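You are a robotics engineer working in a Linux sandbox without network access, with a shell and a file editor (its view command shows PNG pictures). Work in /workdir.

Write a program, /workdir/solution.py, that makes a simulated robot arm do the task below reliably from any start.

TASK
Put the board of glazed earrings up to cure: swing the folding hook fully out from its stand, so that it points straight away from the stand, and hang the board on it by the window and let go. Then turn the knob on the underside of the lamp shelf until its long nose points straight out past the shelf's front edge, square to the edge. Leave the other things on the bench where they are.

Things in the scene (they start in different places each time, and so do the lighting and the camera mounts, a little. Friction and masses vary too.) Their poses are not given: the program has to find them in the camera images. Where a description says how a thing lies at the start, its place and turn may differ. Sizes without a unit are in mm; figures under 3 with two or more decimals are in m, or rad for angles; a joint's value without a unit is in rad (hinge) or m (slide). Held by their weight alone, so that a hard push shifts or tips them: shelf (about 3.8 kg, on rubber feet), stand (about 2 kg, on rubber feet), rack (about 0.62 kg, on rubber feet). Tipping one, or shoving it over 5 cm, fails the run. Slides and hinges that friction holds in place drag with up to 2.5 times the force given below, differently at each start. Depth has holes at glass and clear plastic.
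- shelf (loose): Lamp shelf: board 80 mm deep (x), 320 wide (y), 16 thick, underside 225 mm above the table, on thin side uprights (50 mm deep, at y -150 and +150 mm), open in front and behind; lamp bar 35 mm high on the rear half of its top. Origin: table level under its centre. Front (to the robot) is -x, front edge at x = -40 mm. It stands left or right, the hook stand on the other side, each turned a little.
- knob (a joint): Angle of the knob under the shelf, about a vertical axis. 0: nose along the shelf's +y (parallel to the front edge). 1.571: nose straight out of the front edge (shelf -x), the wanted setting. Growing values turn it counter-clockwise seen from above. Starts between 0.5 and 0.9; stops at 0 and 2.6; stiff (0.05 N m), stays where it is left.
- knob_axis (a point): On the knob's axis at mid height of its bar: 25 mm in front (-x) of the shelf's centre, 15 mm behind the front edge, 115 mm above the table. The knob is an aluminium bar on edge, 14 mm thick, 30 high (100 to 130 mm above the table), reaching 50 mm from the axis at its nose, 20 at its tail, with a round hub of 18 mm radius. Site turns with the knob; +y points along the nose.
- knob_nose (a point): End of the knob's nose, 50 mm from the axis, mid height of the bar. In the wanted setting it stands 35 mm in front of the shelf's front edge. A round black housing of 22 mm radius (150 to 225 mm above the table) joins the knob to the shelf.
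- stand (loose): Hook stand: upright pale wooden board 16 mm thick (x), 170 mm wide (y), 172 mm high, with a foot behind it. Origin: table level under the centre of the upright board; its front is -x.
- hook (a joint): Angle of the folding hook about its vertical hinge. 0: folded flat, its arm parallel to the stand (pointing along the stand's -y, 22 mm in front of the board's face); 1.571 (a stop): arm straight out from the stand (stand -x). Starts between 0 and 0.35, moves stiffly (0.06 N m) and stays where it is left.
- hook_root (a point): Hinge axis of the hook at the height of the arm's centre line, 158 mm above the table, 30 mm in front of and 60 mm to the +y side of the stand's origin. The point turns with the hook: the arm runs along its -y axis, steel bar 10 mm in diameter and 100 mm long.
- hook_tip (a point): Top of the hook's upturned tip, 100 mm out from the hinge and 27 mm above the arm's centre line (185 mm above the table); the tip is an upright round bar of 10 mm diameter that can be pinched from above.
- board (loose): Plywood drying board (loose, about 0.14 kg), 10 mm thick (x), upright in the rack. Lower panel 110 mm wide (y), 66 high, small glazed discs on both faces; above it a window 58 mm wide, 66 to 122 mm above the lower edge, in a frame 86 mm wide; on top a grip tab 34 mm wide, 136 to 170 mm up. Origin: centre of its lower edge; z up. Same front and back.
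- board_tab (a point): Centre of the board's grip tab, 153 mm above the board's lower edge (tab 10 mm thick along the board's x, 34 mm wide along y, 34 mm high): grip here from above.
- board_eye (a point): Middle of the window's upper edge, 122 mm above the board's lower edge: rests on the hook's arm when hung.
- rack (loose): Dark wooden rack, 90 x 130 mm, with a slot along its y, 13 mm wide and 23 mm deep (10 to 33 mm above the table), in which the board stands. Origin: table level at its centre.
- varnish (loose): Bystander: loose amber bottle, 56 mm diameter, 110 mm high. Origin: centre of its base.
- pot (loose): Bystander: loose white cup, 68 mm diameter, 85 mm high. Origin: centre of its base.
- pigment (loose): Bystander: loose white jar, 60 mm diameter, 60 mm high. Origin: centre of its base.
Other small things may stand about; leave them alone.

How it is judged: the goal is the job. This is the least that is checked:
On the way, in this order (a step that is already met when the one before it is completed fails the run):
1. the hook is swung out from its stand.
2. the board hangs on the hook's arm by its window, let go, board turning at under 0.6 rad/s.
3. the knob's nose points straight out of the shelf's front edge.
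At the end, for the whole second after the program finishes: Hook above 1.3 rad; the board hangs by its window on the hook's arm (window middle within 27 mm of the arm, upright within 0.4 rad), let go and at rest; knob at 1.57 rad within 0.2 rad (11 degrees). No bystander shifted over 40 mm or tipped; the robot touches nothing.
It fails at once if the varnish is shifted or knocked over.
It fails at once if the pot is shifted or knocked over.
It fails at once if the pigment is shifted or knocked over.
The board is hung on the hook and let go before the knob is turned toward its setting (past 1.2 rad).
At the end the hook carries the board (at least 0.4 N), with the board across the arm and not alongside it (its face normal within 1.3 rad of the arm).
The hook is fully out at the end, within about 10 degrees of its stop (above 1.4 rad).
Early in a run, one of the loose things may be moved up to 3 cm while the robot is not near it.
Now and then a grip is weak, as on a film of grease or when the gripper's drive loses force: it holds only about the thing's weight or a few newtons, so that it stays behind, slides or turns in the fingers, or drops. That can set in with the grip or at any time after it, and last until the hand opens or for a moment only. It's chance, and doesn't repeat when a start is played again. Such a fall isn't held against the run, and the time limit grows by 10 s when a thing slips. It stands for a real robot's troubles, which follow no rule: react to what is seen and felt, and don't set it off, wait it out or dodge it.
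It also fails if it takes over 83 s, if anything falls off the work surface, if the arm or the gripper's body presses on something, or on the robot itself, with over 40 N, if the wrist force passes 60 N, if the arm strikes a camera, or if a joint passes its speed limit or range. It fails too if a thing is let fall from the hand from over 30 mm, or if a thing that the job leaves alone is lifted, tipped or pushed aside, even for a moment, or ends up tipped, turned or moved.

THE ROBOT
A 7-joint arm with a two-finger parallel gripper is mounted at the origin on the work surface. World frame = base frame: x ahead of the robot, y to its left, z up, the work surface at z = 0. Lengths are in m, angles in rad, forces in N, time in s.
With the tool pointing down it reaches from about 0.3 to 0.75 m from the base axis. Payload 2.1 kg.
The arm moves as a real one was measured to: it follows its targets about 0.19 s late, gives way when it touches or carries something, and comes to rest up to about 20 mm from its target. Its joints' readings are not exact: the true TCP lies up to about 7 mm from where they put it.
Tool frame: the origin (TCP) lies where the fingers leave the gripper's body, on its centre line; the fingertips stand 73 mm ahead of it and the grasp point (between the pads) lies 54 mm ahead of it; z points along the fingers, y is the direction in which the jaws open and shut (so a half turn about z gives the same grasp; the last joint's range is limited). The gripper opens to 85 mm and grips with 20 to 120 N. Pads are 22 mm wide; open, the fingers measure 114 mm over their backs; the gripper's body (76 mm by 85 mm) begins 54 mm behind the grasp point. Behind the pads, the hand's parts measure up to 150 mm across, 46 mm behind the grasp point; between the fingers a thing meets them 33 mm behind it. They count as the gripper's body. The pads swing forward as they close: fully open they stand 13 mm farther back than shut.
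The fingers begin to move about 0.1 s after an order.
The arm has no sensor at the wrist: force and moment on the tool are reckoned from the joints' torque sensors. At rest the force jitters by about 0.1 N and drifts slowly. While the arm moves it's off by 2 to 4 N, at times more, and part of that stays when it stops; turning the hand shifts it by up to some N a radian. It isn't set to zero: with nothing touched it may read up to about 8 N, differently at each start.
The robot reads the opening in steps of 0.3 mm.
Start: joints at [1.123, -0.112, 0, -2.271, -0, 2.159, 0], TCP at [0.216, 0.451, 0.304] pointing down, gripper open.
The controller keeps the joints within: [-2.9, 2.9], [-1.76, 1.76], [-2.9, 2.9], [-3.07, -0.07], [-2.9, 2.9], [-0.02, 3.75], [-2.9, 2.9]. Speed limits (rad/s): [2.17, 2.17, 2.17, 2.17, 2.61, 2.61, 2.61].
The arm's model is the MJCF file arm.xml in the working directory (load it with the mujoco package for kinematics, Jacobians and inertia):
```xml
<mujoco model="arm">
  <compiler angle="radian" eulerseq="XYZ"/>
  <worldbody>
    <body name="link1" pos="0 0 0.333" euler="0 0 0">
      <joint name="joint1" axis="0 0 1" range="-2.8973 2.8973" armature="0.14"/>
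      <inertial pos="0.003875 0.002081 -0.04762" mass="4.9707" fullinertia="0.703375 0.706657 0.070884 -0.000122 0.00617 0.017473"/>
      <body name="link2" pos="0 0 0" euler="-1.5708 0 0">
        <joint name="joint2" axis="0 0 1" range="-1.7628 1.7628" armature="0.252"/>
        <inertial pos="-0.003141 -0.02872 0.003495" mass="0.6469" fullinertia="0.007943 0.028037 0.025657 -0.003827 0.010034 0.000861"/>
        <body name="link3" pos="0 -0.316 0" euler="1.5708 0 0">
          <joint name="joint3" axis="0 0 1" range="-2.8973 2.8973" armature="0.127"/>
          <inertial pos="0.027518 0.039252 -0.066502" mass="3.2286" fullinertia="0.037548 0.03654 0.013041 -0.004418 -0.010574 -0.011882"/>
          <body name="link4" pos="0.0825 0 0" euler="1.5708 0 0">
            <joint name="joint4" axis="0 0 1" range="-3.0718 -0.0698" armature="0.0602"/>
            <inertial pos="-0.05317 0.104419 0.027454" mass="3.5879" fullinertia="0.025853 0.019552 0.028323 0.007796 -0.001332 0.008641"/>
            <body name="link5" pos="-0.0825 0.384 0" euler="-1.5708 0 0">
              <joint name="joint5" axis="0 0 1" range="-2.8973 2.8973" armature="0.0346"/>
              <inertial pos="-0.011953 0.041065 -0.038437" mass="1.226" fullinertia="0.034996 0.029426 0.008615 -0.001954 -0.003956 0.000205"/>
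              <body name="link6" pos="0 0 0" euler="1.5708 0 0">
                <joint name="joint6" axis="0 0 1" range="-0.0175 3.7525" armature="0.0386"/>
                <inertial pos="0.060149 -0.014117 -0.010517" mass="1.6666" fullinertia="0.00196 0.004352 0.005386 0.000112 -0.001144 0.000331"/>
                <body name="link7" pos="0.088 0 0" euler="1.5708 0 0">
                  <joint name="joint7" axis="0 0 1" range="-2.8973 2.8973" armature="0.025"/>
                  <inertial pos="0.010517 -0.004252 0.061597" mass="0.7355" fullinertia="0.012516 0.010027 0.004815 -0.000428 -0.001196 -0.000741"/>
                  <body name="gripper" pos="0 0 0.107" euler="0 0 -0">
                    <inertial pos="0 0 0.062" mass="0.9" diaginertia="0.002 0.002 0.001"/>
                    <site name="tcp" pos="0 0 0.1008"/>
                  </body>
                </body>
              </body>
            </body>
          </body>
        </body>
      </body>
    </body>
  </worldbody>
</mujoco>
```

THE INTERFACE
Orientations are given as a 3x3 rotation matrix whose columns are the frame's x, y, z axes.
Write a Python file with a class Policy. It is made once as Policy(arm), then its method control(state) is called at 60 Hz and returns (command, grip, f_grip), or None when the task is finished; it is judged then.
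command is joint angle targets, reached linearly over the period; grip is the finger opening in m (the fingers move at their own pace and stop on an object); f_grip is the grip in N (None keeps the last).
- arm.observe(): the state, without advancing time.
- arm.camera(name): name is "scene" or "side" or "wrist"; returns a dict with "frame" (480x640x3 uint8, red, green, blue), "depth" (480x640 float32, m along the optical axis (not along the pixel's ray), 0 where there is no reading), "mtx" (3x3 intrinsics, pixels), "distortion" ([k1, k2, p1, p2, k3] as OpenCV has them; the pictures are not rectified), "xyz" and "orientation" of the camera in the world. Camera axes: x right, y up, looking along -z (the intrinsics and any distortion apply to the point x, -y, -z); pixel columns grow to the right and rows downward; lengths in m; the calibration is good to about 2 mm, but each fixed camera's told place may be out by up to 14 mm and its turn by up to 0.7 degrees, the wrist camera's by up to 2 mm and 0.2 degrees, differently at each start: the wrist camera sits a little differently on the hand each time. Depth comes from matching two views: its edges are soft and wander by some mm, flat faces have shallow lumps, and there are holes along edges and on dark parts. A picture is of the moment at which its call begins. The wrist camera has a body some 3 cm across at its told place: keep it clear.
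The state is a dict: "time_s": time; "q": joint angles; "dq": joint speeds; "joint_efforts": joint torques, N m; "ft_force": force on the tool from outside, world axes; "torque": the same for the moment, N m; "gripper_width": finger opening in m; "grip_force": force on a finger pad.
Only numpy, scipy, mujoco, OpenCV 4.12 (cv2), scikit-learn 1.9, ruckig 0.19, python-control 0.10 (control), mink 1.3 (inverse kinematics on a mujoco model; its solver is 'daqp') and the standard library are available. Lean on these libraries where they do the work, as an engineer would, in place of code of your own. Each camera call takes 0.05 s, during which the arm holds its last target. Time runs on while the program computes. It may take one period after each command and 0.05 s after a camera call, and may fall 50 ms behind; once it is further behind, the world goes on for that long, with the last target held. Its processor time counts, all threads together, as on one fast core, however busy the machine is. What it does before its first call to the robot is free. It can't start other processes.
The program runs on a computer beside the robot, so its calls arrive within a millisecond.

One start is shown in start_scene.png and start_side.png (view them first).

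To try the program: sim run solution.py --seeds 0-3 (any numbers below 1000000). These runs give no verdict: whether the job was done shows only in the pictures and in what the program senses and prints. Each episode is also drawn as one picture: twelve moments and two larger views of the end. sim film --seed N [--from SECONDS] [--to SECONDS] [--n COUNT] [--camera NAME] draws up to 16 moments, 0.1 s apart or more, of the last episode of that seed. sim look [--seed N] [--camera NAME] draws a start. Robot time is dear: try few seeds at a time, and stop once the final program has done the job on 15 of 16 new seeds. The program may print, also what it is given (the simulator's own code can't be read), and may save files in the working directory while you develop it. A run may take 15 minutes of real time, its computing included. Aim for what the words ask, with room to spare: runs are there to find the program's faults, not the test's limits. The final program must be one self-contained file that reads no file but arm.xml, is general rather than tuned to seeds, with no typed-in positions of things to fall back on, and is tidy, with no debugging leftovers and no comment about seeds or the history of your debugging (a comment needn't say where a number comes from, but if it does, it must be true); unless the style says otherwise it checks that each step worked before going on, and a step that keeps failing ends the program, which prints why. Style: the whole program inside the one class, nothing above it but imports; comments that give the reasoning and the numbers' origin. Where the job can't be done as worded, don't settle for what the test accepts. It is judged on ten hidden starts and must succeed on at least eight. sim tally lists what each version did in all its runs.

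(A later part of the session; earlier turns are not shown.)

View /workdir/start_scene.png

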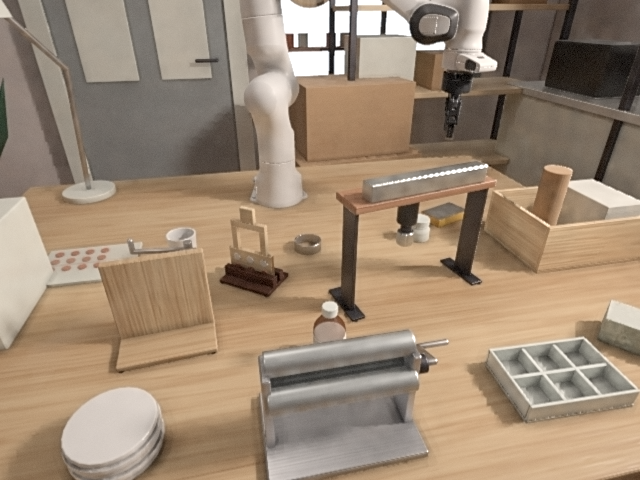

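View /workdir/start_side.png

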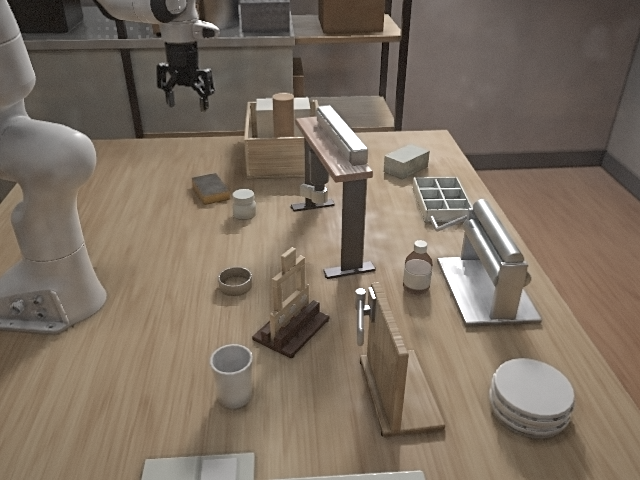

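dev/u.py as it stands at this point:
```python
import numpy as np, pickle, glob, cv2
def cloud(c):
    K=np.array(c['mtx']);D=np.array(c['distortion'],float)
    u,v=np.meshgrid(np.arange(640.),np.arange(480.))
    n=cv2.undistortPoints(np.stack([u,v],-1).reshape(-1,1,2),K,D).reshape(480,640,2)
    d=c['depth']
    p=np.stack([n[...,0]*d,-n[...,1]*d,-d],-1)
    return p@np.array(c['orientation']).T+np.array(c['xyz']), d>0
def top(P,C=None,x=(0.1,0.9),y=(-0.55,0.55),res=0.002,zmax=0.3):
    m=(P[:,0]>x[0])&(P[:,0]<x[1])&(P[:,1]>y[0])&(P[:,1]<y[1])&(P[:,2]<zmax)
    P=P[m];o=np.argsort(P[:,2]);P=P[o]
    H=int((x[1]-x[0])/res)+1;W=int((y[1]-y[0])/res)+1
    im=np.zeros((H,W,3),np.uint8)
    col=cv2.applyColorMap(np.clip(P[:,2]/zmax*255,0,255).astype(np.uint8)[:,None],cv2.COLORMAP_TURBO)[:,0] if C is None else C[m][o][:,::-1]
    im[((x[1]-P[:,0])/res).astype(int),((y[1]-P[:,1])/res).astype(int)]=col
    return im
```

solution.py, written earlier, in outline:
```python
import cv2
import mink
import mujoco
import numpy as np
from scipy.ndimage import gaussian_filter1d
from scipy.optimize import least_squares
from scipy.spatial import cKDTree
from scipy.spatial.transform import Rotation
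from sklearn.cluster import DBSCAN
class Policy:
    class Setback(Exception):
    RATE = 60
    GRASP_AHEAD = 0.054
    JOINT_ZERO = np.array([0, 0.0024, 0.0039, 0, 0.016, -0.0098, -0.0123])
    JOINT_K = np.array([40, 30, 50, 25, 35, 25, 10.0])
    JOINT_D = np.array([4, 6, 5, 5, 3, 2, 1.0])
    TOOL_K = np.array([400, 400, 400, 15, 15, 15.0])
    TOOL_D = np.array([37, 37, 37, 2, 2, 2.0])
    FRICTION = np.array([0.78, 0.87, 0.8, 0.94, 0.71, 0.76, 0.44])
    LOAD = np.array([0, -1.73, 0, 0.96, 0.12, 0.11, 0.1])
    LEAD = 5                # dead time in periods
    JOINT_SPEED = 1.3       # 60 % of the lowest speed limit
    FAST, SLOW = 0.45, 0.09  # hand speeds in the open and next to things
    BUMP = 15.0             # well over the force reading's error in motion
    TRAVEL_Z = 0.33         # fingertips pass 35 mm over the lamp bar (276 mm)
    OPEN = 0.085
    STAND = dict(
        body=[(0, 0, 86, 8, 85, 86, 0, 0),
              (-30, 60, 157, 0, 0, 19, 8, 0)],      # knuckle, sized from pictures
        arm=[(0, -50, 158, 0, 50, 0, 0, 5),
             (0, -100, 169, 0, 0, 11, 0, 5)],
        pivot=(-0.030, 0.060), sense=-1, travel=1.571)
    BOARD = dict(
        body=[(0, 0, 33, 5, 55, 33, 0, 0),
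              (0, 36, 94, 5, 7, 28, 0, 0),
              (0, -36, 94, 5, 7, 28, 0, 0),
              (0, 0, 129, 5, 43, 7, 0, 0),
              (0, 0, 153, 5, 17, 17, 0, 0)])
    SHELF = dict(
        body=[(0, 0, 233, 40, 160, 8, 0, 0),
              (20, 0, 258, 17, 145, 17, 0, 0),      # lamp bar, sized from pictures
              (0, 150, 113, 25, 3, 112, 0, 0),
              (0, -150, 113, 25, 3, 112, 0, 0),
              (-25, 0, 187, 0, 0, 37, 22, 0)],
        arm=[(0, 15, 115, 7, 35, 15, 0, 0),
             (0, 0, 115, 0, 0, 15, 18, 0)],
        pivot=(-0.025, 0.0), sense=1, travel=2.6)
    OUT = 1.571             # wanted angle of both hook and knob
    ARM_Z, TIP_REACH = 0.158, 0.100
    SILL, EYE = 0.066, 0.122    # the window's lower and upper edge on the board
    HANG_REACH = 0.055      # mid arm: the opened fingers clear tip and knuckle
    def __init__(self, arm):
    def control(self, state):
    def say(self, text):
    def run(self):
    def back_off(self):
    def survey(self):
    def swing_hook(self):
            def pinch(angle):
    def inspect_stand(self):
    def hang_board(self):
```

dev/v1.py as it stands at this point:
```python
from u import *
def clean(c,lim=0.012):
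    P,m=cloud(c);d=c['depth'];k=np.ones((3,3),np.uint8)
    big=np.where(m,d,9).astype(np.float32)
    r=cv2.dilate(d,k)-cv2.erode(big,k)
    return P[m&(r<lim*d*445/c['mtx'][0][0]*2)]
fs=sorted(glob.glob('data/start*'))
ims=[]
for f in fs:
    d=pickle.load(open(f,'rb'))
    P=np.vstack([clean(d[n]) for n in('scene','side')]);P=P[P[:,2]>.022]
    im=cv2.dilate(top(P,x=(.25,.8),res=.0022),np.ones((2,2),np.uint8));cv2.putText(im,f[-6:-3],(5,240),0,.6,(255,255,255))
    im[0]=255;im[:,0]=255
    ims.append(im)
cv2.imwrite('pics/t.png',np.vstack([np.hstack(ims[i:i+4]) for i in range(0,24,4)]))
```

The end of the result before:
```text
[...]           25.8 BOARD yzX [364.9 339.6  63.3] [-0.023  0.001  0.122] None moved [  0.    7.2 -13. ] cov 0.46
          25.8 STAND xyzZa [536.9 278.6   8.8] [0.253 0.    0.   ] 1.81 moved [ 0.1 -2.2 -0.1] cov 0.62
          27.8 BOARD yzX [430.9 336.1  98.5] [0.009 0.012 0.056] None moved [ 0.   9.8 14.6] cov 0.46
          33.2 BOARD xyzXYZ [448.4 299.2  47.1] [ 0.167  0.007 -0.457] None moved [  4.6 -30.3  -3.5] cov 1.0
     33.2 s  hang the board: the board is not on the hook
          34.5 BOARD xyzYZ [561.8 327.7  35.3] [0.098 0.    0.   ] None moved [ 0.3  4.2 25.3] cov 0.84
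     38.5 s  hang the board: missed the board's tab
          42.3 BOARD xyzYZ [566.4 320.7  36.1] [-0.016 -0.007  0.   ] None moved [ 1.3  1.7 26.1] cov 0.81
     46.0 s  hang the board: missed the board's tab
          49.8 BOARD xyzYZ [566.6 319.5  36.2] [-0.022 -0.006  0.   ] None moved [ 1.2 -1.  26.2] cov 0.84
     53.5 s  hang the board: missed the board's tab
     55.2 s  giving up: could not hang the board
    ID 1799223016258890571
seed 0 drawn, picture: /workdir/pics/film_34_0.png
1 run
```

```bash
cd /workdir; cat > dev/ov.py <<'E'
# overlay fitted models on the wrist pictures:  ov.py seed [first] [count]
import sys;sys.path.insert(0,'.')
from solution import *
import pickle,itertools
p=Policy(None);ev,log=pickle.load(open(f'data/ep_{sys.argv[1]}.pk','rb'))
ims=[]
for e in ev:
    if e[0]=='shot' and e[2]=='wrist':
        c=e[3];im=cv2.resize(c['frame'][...,::-1],None,fx=1.5,fy=1.5,interpolation=cv2.INTER_CUBIC);cv2.putText(im,f'{e[1]:.1f}',(5,25),0,.8,(255,255,255),2);ims.append(im)
    if e[0]=='fit':
        th=getattr(p,e[2]);T,a=e[3];C=np.linalg.inv(e[4])
        for parts,F in [(th['body'],T)]+([(th['arm'],p.joint_frame(th,T,a))] if a is not None else []):
            for b in np.array(parts)/1000:
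                h=b[3:6]+b[7]+[b[6],b[6],0];S=np.array(list(itertools.product([-1,1],repeat=3)))
                P=p.apply(C@F,b[:3]+S*h)*[1,-1,-1]
                if (P[:,2]<.03).any(): continue
                for i in range(8):
                    for j in range(i):
                        if (S[i]!=S[j]).sum()==1:
                            L=np.linspace(P[i],P[j],8);uv=cv2.projectPoints(L,np.zeros(3),np.zeros(3),np.array(c['mtx']),np.array(c['distortion']))[0][:,0]
                            cv2.polylines(im,[np.clip(((uv+.5)*1.5-.5)*16,-1e5,1e5).astype(np.int32)],False,(0,255,0),1,cv2.LINE_AA,4)
ims=ims[1:]
idx=[int(x) for x in sys.argv[2].split(',')] if len(sys.argv)>2 else range(6)
ims=[ims[i] for i in idx]
if len(ims)%2: ims.append(ims[0]*0)
cv2.imwrite('pics/ov.png',np.vstack([np.hstack(ims[i:i+2]) for i in range(0,len(ims),2)]))
E
python dev/ov.py 0 0,1,2,3,4,6
```

View /workdir/pics/ov.png

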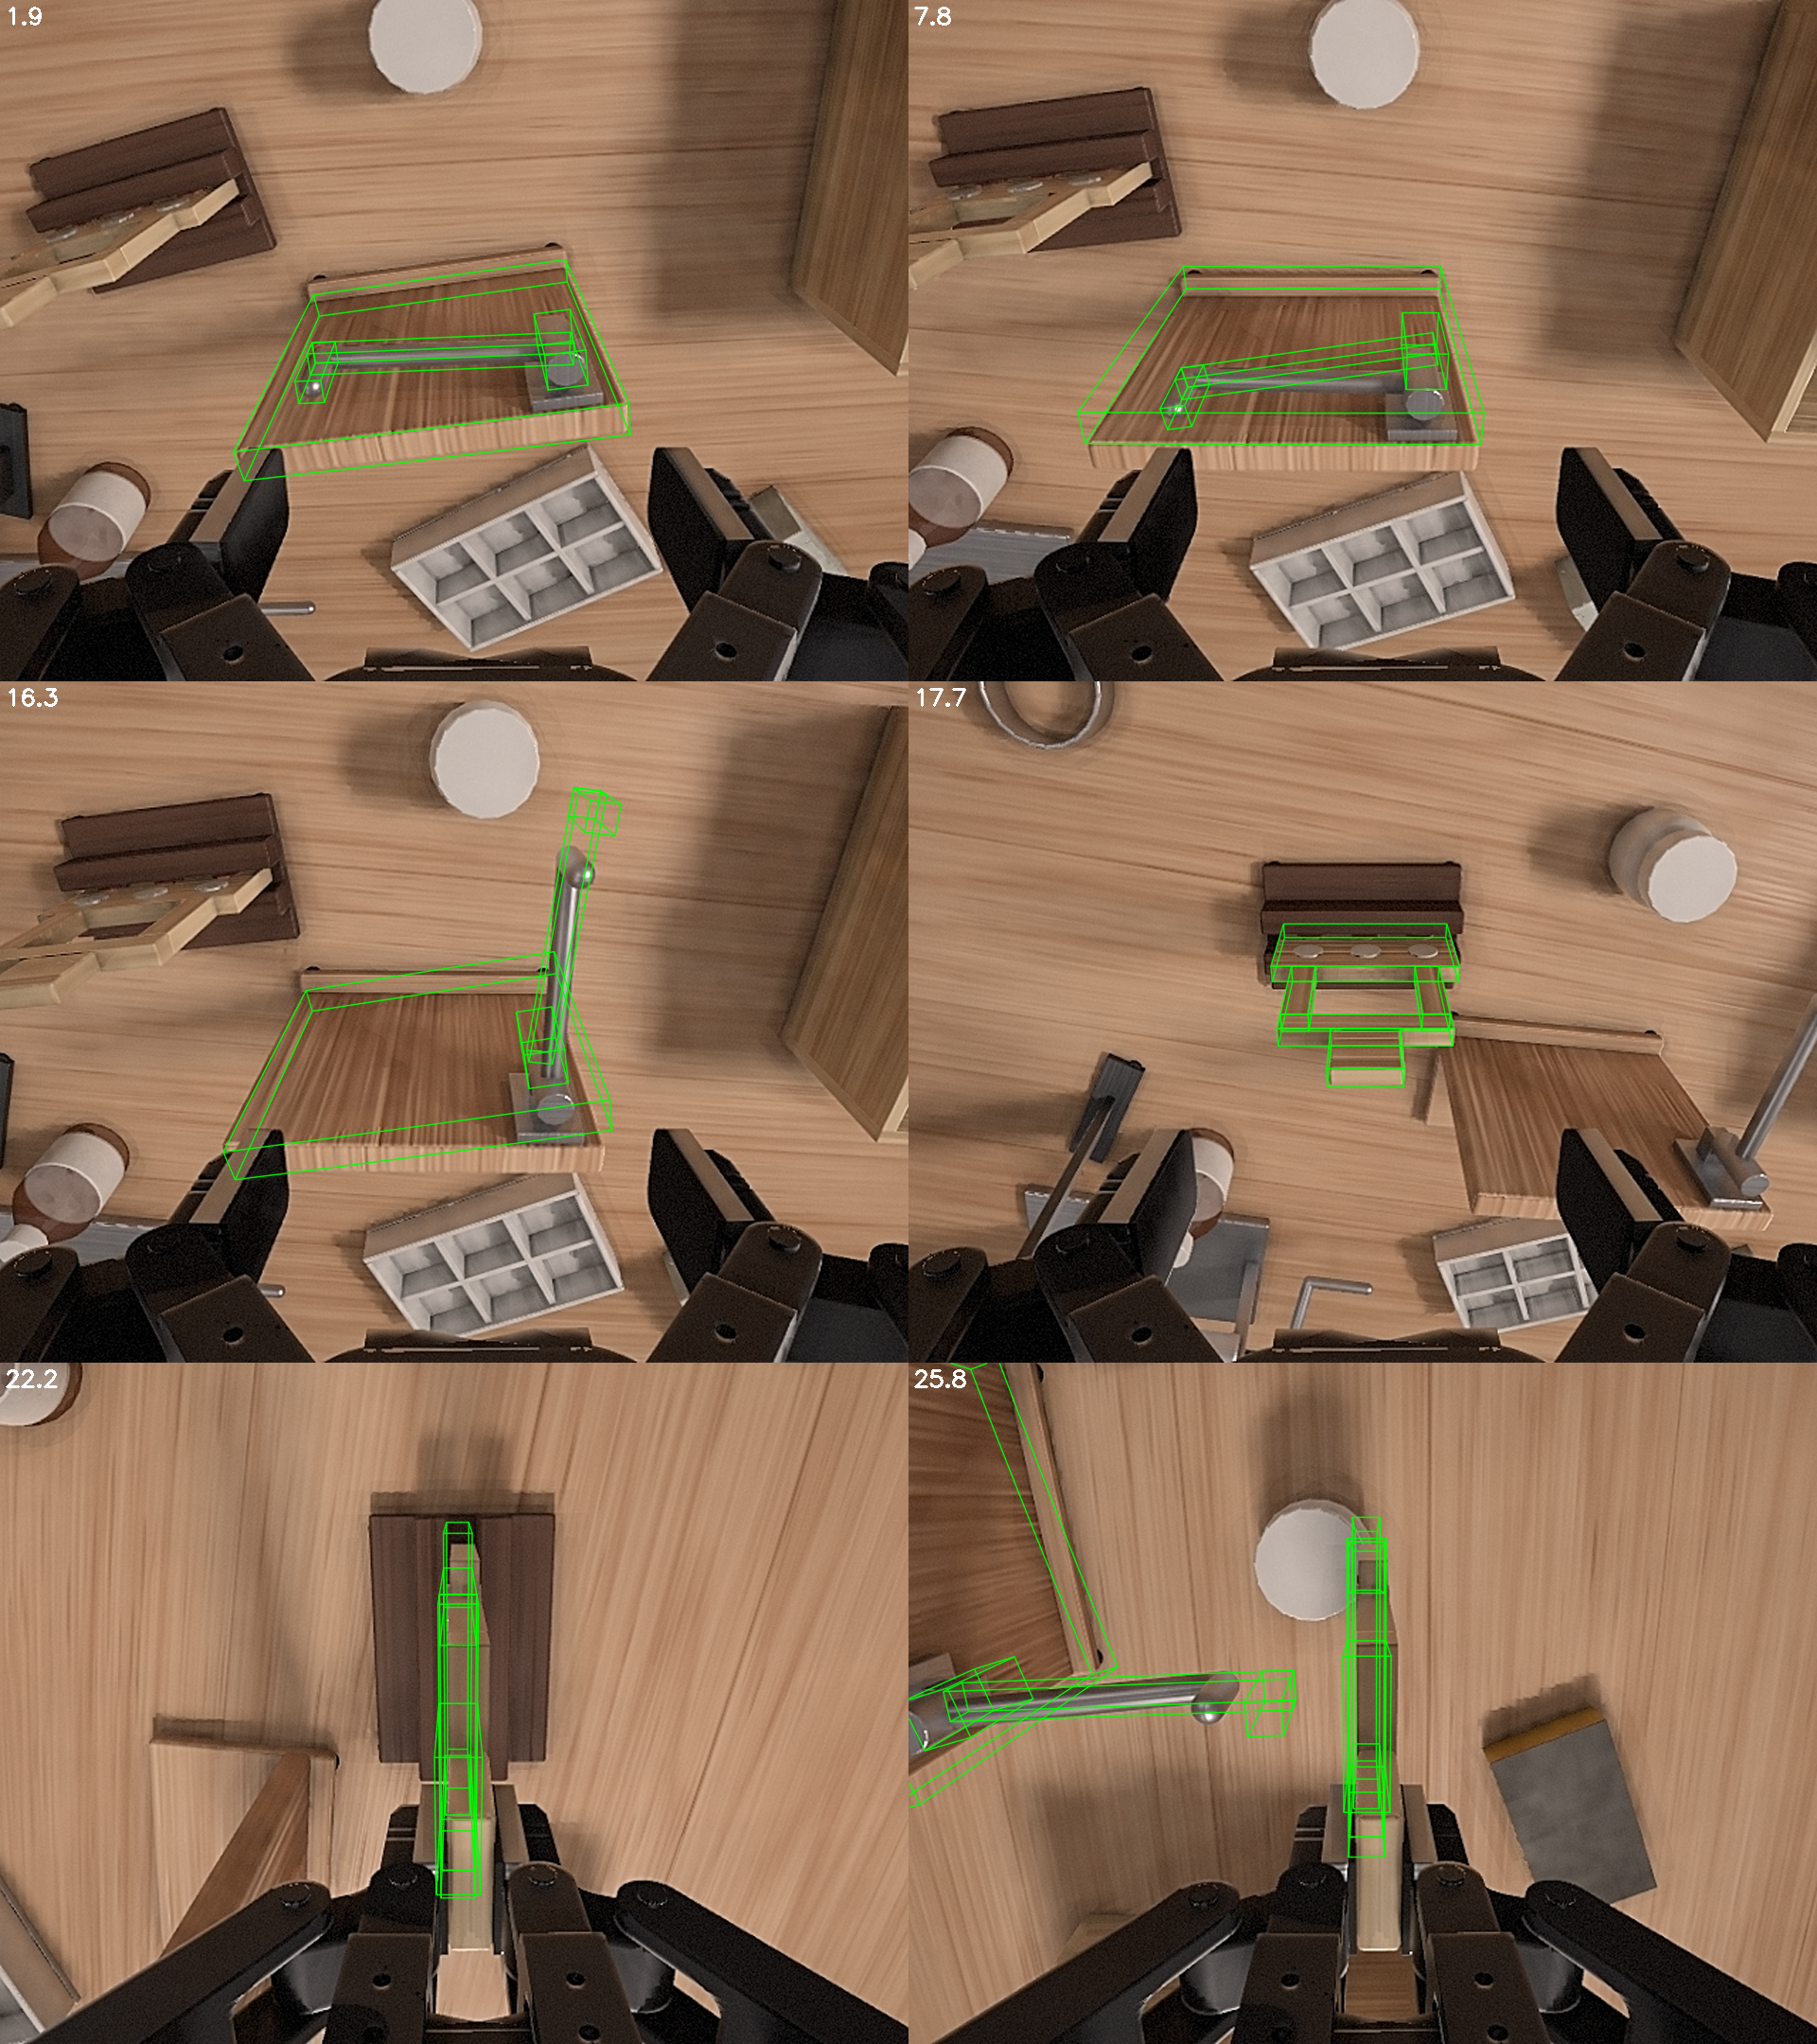

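```bash
cd /workdir; cat > dev/lg.py <<'E'
import sys;sys.path.insert(0,'.')
from solution import *
import pickle,matplotlib.pyplot as plt
p=Policy(None);ev,log=pickle.load(open(f'data/ep_{sys.argv[1]}.pk','rb'))
a,b=(float(sys.argv[2]),float(sys.argv[3])) if len(sys.argv)>2 else (0,99)
log=[l for l in log if a<=l[0]['time_s']<=b]
t=np.array([l[0]['time_s'] for l in log]);X=np.array([p.fk(l[0]['q']+p.JOINT_ZERO)[:3,3] for l in log]);G=np.array([p.fk(l[2])[:3,3] for l in log])
fig,ax=plt.subplots(5,1,figsize=(18,13),sharex=True)
ax[0].plot(t,X);ax[1].plot(t,(X-G)*1e3);ax[1].set_ylim(-8,8);ax[2].plot(t,gaussian_filter1d([l[0]['ft_force'] for l in log],3,axis=0))
ax[3].plot(t,[l[0]['gripper_width']*1e3 for l in log]);ax[3].plot(t,[l[0]['grip_force'] for l in log]);ax[4].plot(t,[l[0]['q'] for l in log])
for x in ax:x.grid()
plt.tight_layout();plt.savefig('pics/lg.png',dpi=85)
E
python dev/lg.py 0 0 30
cat > dev/v4.py <<'E'
import sys;sys.path.insert(0,'.')
from solution import *
from u import cloud
import pickle,matplotlib.pyplot as plt
p=Policy(None);ev,log=pickle.load(open(f'data/ep_0.pk','rb'))
sh=[e for e in ev if e[0]=='shot' and e[2]=='wrist']
fig,ax=plt.subplots(2,4,figsize=(22,13))
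for k,i in enumerate((5,7)):
    c=sh[i][3];P,m=cloud(c);H=p.fk(sh[i][4]);L=p.apply(np.linalg.inv(H),P[m]);L=L[(abs(L[:,1])<.008)&(L[:,2]<.19)]
    ax[0,k].scatter(L[:,0],-L[:,2],c=L[:,1],s=1);ax[0,k].set_aspect(1)
    ax[0,k].plot(np.array([0,17,17,43,43,55,55])/-1e3,np.array([170,170,136,136,66,66,0])/1e3-.157,'r')
    ax[1,k].imshow(np.where(m,c['depth'],np.nan)[80:420,250:400],vmin=.08,vmax=.35,cmap='turbo')
c=sh[1][3];P,m=cloud(c);L=p.apply(np.linalg.inv([e for e in ev if e[0]=='fit'][0][3][0])@p.fk(sh[1][4]+p.JOINT_ZERO)@np.linalg.inv(p.fk(sh[1][4])),P[m]);L=L[(abs(L[:,1])<.1)&(abs(L[:,0])<.06)]
K=L[L[:,2]>.12]
ax[0,2].scatter(K[:,1],K[:,0],c=K[:,2],s=1,cmap='turbo');ax[0,2].set_aspect(1);ax[0,2].grid()
K=L[L[:,1]>.035];ax[0,3].scatter(K[:,0],K[:,2],c=K[:,1],s=1,cmap='turbo');ax[0,3].set_aspect(1);ax[0,3].grid()
K=L[(L[:,0]<-.012)&(L[:,2]>.1)];ax[1,2].scatter(K[:,1],K[:,2],c=K[:,0],s=1,cmap='turbo');ax[1,2].set_aspect(1);ax[1,2].grid()
plt.tight_layout();plt.savefig('pics/t.png',dpi=85)
E
python dev/v4.py
```

View /workdir/pics/lg.png

View /workdir/pics/t.png

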